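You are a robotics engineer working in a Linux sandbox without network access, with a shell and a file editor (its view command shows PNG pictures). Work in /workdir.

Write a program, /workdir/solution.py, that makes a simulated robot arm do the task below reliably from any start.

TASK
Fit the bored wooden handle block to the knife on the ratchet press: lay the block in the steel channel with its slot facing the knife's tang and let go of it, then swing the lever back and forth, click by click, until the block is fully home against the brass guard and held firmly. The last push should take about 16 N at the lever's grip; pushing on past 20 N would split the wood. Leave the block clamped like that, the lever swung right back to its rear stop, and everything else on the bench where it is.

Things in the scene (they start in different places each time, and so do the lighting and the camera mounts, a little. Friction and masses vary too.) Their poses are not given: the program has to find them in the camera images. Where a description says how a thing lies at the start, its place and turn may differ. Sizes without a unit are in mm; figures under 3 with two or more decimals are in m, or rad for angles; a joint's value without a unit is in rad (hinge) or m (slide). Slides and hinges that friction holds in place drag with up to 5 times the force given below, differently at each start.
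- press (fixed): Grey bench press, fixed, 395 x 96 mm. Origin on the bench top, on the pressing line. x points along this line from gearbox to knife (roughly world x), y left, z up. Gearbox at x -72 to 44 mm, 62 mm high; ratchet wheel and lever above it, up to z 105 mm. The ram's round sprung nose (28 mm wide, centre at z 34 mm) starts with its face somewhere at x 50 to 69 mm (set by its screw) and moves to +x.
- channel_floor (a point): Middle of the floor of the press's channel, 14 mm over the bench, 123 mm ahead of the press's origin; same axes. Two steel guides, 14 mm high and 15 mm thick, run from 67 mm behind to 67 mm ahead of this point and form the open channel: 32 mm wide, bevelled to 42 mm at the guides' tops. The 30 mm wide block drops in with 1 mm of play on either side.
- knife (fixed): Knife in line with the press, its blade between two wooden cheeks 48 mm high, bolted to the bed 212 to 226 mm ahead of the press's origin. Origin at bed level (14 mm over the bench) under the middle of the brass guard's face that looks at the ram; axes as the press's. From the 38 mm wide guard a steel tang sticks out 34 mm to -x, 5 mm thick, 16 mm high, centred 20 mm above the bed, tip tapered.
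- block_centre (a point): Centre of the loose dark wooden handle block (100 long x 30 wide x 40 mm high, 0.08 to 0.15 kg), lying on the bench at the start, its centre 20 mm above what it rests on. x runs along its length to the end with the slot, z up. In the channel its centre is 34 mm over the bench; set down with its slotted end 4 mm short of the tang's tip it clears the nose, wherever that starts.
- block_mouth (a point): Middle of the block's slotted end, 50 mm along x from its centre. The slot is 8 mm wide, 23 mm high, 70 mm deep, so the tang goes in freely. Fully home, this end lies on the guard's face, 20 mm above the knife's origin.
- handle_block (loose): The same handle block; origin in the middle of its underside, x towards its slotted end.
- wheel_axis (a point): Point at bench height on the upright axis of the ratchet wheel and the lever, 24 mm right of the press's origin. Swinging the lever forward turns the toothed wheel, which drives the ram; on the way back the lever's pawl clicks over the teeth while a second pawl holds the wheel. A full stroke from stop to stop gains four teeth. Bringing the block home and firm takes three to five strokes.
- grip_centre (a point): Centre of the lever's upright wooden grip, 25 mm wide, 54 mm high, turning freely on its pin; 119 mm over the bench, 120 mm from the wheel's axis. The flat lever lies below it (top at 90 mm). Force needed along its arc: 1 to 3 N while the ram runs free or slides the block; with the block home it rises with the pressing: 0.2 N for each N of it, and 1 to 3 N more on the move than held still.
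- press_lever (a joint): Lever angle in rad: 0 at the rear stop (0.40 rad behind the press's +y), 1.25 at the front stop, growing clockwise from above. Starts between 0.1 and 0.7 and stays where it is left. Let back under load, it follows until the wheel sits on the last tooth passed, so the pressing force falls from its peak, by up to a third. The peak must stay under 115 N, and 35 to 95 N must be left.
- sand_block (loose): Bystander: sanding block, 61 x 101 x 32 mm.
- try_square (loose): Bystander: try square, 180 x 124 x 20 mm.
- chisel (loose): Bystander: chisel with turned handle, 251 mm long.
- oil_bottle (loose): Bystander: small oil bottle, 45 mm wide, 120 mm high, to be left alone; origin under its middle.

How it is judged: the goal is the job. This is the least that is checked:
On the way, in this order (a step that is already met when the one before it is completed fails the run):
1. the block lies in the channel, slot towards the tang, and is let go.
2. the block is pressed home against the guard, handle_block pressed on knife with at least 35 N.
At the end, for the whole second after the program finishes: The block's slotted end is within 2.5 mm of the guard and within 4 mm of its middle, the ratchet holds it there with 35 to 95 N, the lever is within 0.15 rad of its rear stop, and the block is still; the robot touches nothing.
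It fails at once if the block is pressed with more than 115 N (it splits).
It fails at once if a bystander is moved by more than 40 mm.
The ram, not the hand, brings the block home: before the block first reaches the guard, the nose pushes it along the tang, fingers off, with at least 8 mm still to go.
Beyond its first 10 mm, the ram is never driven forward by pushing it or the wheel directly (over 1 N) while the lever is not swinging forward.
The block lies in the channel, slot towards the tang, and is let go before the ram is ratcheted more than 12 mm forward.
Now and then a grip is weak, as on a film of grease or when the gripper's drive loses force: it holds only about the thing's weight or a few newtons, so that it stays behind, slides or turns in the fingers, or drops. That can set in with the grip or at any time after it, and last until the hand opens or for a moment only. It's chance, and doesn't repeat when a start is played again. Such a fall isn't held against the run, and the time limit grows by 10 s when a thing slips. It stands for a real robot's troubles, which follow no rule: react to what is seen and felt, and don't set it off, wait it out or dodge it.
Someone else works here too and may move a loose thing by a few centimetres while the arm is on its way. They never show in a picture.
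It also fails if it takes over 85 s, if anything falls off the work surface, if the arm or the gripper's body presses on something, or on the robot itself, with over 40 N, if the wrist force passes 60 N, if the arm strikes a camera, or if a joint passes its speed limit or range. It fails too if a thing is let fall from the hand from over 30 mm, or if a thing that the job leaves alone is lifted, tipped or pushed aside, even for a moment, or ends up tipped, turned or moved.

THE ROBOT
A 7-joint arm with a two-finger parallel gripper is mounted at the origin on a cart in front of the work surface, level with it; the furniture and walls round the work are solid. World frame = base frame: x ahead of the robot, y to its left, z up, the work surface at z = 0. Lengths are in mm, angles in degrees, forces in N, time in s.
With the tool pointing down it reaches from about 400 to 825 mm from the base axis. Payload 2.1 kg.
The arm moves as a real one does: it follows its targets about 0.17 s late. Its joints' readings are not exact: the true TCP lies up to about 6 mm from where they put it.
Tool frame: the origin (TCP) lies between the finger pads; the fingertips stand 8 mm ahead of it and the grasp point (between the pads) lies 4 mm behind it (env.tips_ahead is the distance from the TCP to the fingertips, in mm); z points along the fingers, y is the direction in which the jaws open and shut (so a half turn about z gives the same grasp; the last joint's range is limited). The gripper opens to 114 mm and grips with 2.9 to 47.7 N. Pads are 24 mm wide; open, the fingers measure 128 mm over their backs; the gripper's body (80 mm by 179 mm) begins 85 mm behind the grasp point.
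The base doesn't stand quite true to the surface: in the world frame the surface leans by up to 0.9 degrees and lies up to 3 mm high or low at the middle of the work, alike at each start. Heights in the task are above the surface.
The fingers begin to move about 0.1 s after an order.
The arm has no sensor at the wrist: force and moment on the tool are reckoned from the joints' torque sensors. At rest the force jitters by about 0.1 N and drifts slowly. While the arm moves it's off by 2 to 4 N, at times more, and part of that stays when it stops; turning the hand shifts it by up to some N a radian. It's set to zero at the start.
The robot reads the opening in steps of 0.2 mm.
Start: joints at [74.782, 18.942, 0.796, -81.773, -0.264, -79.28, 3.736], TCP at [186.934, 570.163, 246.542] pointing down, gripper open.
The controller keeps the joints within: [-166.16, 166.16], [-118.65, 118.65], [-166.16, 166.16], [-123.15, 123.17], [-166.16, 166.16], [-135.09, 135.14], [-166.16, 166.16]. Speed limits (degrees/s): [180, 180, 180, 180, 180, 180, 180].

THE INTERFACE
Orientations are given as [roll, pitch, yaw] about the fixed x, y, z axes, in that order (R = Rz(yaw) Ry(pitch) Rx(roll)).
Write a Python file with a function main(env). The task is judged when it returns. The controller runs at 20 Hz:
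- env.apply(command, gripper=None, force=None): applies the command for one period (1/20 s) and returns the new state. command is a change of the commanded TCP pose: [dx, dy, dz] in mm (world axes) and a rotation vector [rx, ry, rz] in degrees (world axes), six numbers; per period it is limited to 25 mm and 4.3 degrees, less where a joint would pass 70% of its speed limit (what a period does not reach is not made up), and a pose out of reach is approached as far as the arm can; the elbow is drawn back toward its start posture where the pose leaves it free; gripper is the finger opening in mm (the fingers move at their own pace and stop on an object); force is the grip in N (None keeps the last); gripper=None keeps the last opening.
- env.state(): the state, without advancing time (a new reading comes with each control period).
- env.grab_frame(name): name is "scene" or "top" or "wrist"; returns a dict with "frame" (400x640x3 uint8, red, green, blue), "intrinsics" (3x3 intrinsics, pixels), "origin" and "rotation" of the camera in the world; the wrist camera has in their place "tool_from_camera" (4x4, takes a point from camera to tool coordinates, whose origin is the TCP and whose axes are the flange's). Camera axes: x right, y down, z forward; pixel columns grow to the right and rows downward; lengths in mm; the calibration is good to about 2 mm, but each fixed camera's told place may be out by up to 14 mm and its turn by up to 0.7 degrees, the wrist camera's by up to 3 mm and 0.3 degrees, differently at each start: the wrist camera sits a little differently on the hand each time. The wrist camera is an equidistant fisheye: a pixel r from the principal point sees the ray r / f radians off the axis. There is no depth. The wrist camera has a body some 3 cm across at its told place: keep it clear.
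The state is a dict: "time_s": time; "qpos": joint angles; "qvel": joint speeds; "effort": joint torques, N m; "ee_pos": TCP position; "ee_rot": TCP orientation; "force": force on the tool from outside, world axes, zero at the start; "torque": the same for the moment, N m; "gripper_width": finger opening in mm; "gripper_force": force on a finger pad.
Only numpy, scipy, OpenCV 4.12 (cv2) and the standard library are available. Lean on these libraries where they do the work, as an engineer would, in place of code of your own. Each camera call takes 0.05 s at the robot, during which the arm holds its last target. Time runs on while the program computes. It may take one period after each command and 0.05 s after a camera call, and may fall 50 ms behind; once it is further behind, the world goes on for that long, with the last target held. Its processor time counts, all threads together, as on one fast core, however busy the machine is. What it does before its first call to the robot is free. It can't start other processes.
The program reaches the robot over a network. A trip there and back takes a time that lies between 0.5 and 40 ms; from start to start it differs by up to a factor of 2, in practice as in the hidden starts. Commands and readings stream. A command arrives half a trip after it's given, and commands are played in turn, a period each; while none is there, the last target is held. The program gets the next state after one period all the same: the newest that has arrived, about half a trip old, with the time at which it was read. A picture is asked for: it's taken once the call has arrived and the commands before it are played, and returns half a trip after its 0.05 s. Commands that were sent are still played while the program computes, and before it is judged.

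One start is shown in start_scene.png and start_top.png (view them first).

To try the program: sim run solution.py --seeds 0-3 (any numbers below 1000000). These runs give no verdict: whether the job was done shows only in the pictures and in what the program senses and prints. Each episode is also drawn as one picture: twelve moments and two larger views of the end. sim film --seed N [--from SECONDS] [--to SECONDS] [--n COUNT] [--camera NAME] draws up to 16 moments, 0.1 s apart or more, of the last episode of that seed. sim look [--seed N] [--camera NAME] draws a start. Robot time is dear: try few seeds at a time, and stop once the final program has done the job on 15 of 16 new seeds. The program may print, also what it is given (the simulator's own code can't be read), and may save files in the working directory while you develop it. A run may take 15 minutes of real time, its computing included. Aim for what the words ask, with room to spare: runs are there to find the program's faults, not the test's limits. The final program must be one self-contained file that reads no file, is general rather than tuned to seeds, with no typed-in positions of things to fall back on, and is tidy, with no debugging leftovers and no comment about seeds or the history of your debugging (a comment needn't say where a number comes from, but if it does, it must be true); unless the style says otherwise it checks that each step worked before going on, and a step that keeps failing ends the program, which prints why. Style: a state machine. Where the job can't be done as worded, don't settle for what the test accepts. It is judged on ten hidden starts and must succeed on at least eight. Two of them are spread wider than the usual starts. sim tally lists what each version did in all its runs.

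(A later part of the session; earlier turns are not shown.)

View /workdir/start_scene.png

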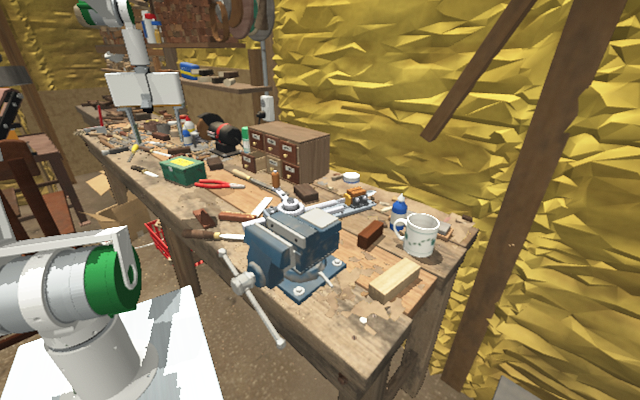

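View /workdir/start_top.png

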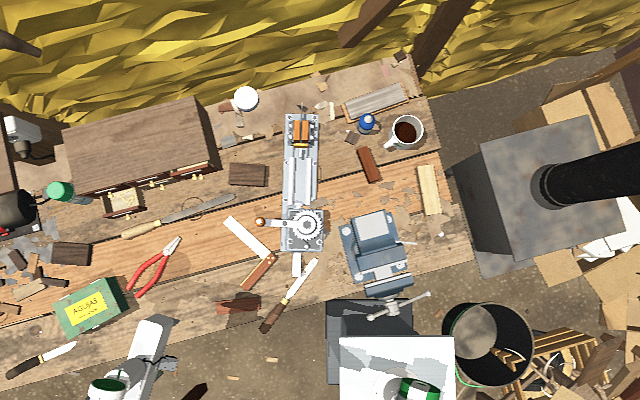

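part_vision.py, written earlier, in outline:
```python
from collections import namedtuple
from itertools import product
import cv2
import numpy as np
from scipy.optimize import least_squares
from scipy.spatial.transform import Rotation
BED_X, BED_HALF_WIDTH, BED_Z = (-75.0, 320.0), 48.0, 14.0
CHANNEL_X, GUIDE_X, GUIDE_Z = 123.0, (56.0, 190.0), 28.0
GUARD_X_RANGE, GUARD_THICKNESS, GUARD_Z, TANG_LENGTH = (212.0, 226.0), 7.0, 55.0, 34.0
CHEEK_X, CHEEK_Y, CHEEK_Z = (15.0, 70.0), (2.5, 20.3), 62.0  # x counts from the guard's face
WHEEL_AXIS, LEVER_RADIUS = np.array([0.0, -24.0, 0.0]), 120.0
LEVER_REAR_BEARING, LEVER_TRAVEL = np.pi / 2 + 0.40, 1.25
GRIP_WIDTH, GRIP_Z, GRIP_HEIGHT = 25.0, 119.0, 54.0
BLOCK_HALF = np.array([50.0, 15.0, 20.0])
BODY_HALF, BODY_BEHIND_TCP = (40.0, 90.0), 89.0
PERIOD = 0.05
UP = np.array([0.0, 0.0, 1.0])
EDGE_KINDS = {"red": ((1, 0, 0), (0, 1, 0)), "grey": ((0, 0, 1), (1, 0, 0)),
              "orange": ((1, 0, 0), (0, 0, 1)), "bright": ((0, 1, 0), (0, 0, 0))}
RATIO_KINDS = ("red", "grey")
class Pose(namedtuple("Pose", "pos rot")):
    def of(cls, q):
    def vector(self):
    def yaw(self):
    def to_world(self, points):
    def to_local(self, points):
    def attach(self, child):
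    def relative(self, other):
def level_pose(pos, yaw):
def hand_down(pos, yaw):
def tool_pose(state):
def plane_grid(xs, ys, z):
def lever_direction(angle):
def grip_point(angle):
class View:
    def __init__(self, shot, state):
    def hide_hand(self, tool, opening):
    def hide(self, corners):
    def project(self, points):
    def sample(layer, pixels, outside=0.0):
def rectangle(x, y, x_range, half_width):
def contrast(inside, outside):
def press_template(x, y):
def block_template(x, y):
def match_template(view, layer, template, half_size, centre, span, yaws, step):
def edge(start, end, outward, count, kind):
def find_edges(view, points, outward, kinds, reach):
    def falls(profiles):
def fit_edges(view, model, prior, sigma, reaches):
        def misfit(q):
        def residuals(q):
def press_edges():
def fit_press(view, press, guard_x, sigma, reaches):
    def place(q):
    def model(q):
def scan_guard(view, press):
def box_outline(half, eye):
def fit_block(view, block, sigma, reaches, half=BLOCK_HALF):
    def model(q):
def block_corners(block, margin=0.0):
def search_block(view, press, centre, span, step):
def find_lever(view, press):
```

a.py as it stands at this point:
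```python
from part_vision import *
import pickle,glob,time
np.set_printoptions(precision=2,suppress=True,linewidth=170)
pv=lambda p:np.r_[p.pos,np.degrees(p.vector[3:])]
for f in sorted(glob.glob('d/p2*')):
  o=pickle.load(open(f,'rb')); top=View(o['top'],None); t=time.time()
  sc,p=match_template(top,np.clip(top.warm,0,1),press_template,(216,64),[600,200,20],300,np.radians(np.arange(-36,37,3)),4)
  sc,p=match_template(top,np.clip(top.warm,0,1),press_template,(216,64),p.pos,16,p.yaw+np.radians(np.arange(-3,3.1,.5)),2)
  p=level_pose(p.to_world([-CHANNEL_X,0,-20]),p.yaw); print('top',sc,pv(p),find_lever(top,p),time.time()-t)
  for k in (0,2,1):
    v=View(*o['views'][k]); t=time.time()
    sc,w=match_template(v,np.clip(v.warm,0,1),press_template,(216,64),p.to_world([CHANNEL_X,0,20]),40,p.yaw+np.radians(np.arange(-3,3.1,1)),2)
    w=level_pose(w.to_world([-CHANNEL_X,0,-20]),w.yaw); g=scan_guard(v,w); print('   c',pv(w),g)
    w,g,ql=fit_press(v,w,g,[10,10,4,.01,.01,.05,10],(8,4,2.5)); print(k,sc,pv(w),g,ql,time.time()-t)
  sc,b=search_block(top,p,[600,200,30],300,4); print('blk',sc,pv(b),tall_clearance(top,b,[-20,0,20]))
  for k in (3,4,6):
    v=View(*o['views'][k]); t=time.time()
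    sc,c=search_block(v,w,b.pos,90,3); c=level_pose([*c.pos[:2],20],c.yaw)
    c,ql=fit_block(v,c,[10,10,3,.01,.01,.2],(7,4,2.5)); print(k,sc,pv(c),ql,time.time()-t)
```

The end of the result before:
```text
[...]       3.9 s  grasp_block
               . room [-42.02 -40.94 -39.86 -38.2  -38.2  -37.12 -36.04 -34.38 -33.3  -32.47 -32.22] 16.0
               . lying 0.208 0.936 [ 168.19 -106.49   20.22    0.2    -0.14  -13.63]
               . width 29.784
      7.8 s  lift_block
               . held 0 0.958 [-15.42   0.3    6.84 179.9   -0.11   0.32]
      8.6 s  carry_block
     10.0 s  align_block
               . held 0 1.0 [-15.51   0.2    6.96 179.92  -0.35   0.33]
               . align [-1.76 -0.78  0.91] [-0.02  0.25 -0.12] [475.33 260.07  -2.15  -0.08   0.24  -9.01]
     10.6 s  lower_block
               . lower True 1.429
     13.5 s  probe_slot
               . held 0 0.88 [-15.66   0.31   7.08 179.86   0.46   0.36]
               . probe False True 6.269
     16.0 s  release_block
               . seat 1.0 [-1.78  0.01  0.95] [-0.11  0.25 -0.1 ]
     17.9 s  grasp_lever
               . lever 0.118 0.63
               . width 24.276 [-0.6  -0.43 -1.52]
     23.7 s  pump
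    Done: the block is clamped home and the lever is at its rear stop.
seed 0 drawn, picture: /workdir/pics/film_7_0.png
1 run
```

```bash
cd /workdir; python3 -c "import matplotlib; print(matplotlib.__version__)"; cat > pl.py <<'E'
from part_vision import *
import pickle,glob,sys
def plot(series,w=1600,h=300,title=''):
    im=np.full((h,w,3),255,'u1'); xs=np.concatenate([s[0] for s in series]); ys=np.concatenate([s[1] for s in series])
    x0,x1,y0,y1=xs.min(),xs.max(),ys.min(),ys.max(); X=lambda x:(40+(x-x0)/(x1-x0)*(w-50)); Y=lambda y:h-20-(y-y0)/(y1-y0+1e-9)*(h-35)
    def ticks(a,b,n):
        st=10**np.floor(np.log10((b-a)/n+1e-9)); st*=min(k for k in(1,2,5,10) if (b-a)/st/k<=n); return np.arange(np.ceil(a/st)*st,b,st)
    for t in ticks(y0,y1,12): cv2.line(im,(40,int(Y(t))),(w,int(Y(t))),(220,)*3); cv2.putText(im,f'{t:.3g}',(0,int(Y(t))+4),0,.4,(0,0,0))
    for t in ticks(x0,x1,20): cv2.line(im,(int(X(t)),0),(int(X(t)),h-20),(220,)*3); cv2.putText(im,f'{t:.3g}',(int(X(t))-8,h-5),0,.4,(0,0,0))
    C=[(200,0,0),(0,0,220),(0,150,0),(0,140,200),(160,0,160),(0,0,0),(150,150,0)]
    for i,s in enumerate(series): cv2.polylines(im,[np.c_[X(s[0]),Y(s[1])].astype('i4')],False,C[i%7],1,cv2.LINE_AA)
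    cv2.putText(im,title,(60,14),0,.5,(0,0,0)); return im
def load(f):
    o=pickle.load(open(f,'rb')); L=o['log']; press=Pose.of(L[0][2]); 
    t=np.array([l[4]['time_s'] for l in L]); a=np.array([l[1] for l in L])
    p=press.to_local([l[4]['ee_pos'] for l in L])-WHEEL_AXIS; F=np.array([l[4]['force']-l[3] for l in L])@press.rot
    am=LEVER_REAR_BEARING-np.arctan2(p[:,1],p[:,0]); d=np.array([lever_direction(x) for x in am]); tg=np.cross(d,UP)
    return o,t,a,am,p,-(F*tg).sum(1),(F*d).sum(1),F[:,2],np.array([l[4]['gripper_width'] for l in L])
if __name__=='__main__':
    o,t,a,am,p,ft,fr,fz,w=load(sorted(glob.glob('d/r_*'))[int(sys.argv[1]) if len(sys.argv)>1 else -1])
    cv2.imwrite('m.png',np.vstack([plot([(t,a),(t,am)],h=200,title='angle cmd/meas'),plot([(t,ft),(t,fr),(t,fz)],h=400,title='ft blue, fr red, fz green'),plot([(t,np.hypot(p[:,0],p[:,1])-120),(t,w-25)],h=200,title='radius, width'),plot([(am,ft)],h=500,title='ft vs angle')]))
E
python3 pl.py
```

View /workdir/m.png

View /workdir/pics/film_7_0.png

```text
Traceback (most recent call last):
  File "<string>", line 1, in <module>
    import matplotlib; print(matplotlib.__version__)
    ^^^^^^^^^^^^^^^^^
ModuleNotFoundError: No module named 'matplotlib'
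```

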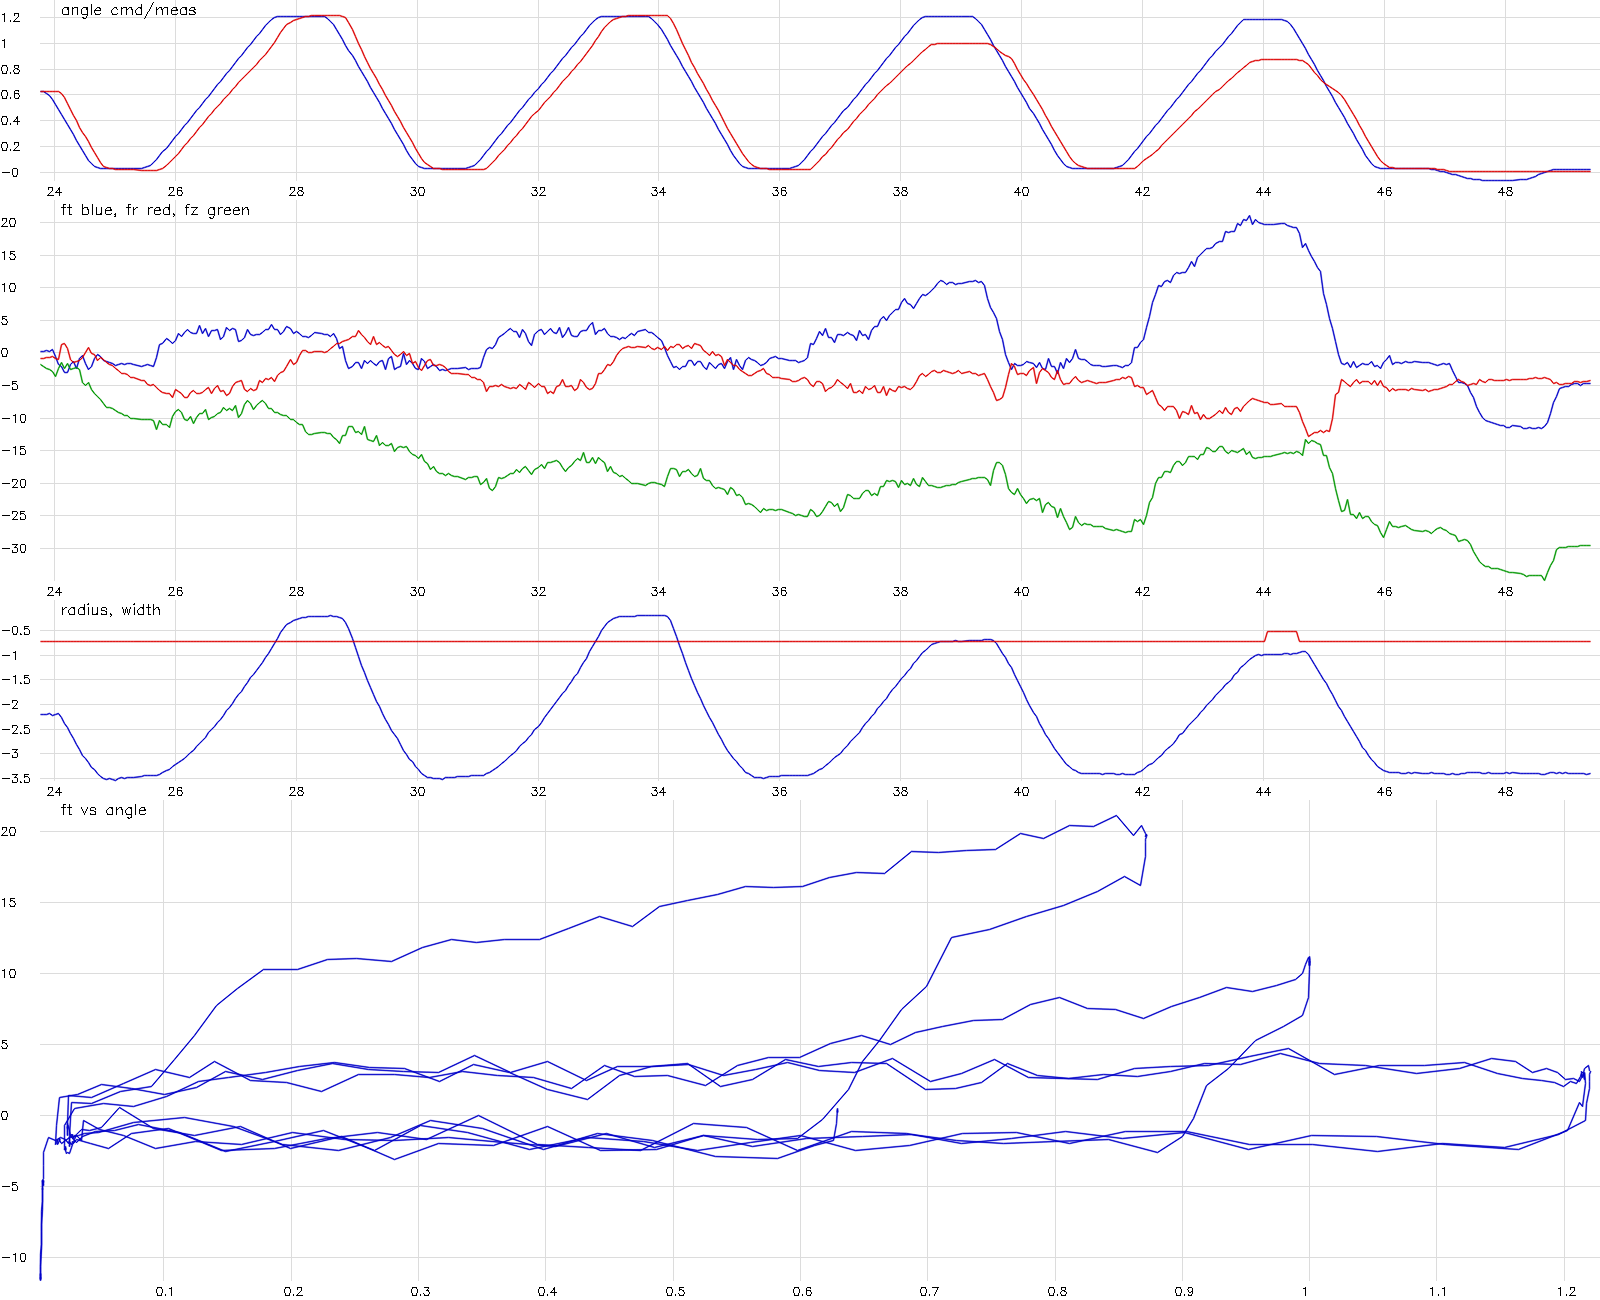

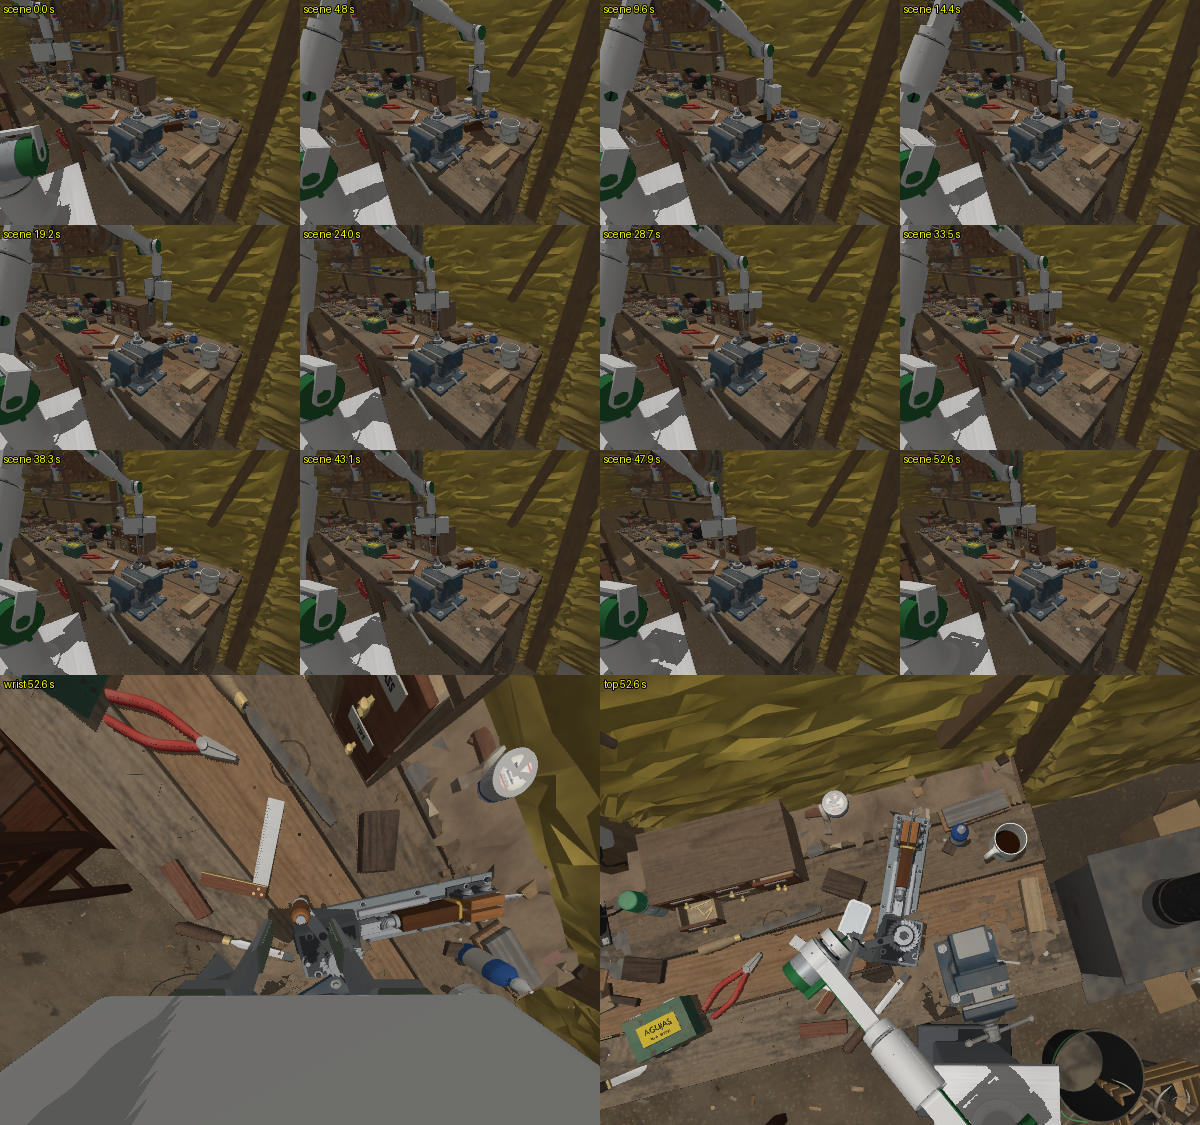

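```bash
cd /workdir; cat > a.py <<'E'
from pl import *
o,t,a,am,p,ft,fr,fz,w=load(sorted(glob.glob('d/r_*'))[-1])
S=o['states']; T=np.array([s[0]['time_s'] for s in S]); F=np.array([s[0]['force'] for s in S]); P=np.array([s[0]['ee_pos'] for s in S]); R=np.array([s[0]['ee_rot'] for s in S])
m=T<24
C=np.cumsum([s[1][:3] for s in S],0); C+=P[55]-C[55]
cv2.imwrite('m.png',np.vstack([plot([(t,p[:,2])],h=200,title='z'),plot([(T,R[:,0]%360-180),(T,R[:,1])],h=200,title='tilt'),plot([(T[m],F[m,i]) for i in range(3)],h=400,title='F'),plot([(T[m],np.clip(P-C,-8,8)[m,i]) for i in range(3)],h=300,title='P-C')]))
fr=[f[1]['frame'][...,::-1] for f in o['frames'][1:13]]
cv2.imwrite('m2.png',np.vstack([np.hstack(fr[i:i+3]) for i in range(0,12,3)]))
E
python3 a.py
```

View /workdir/m.png

View /workdir/m2.png

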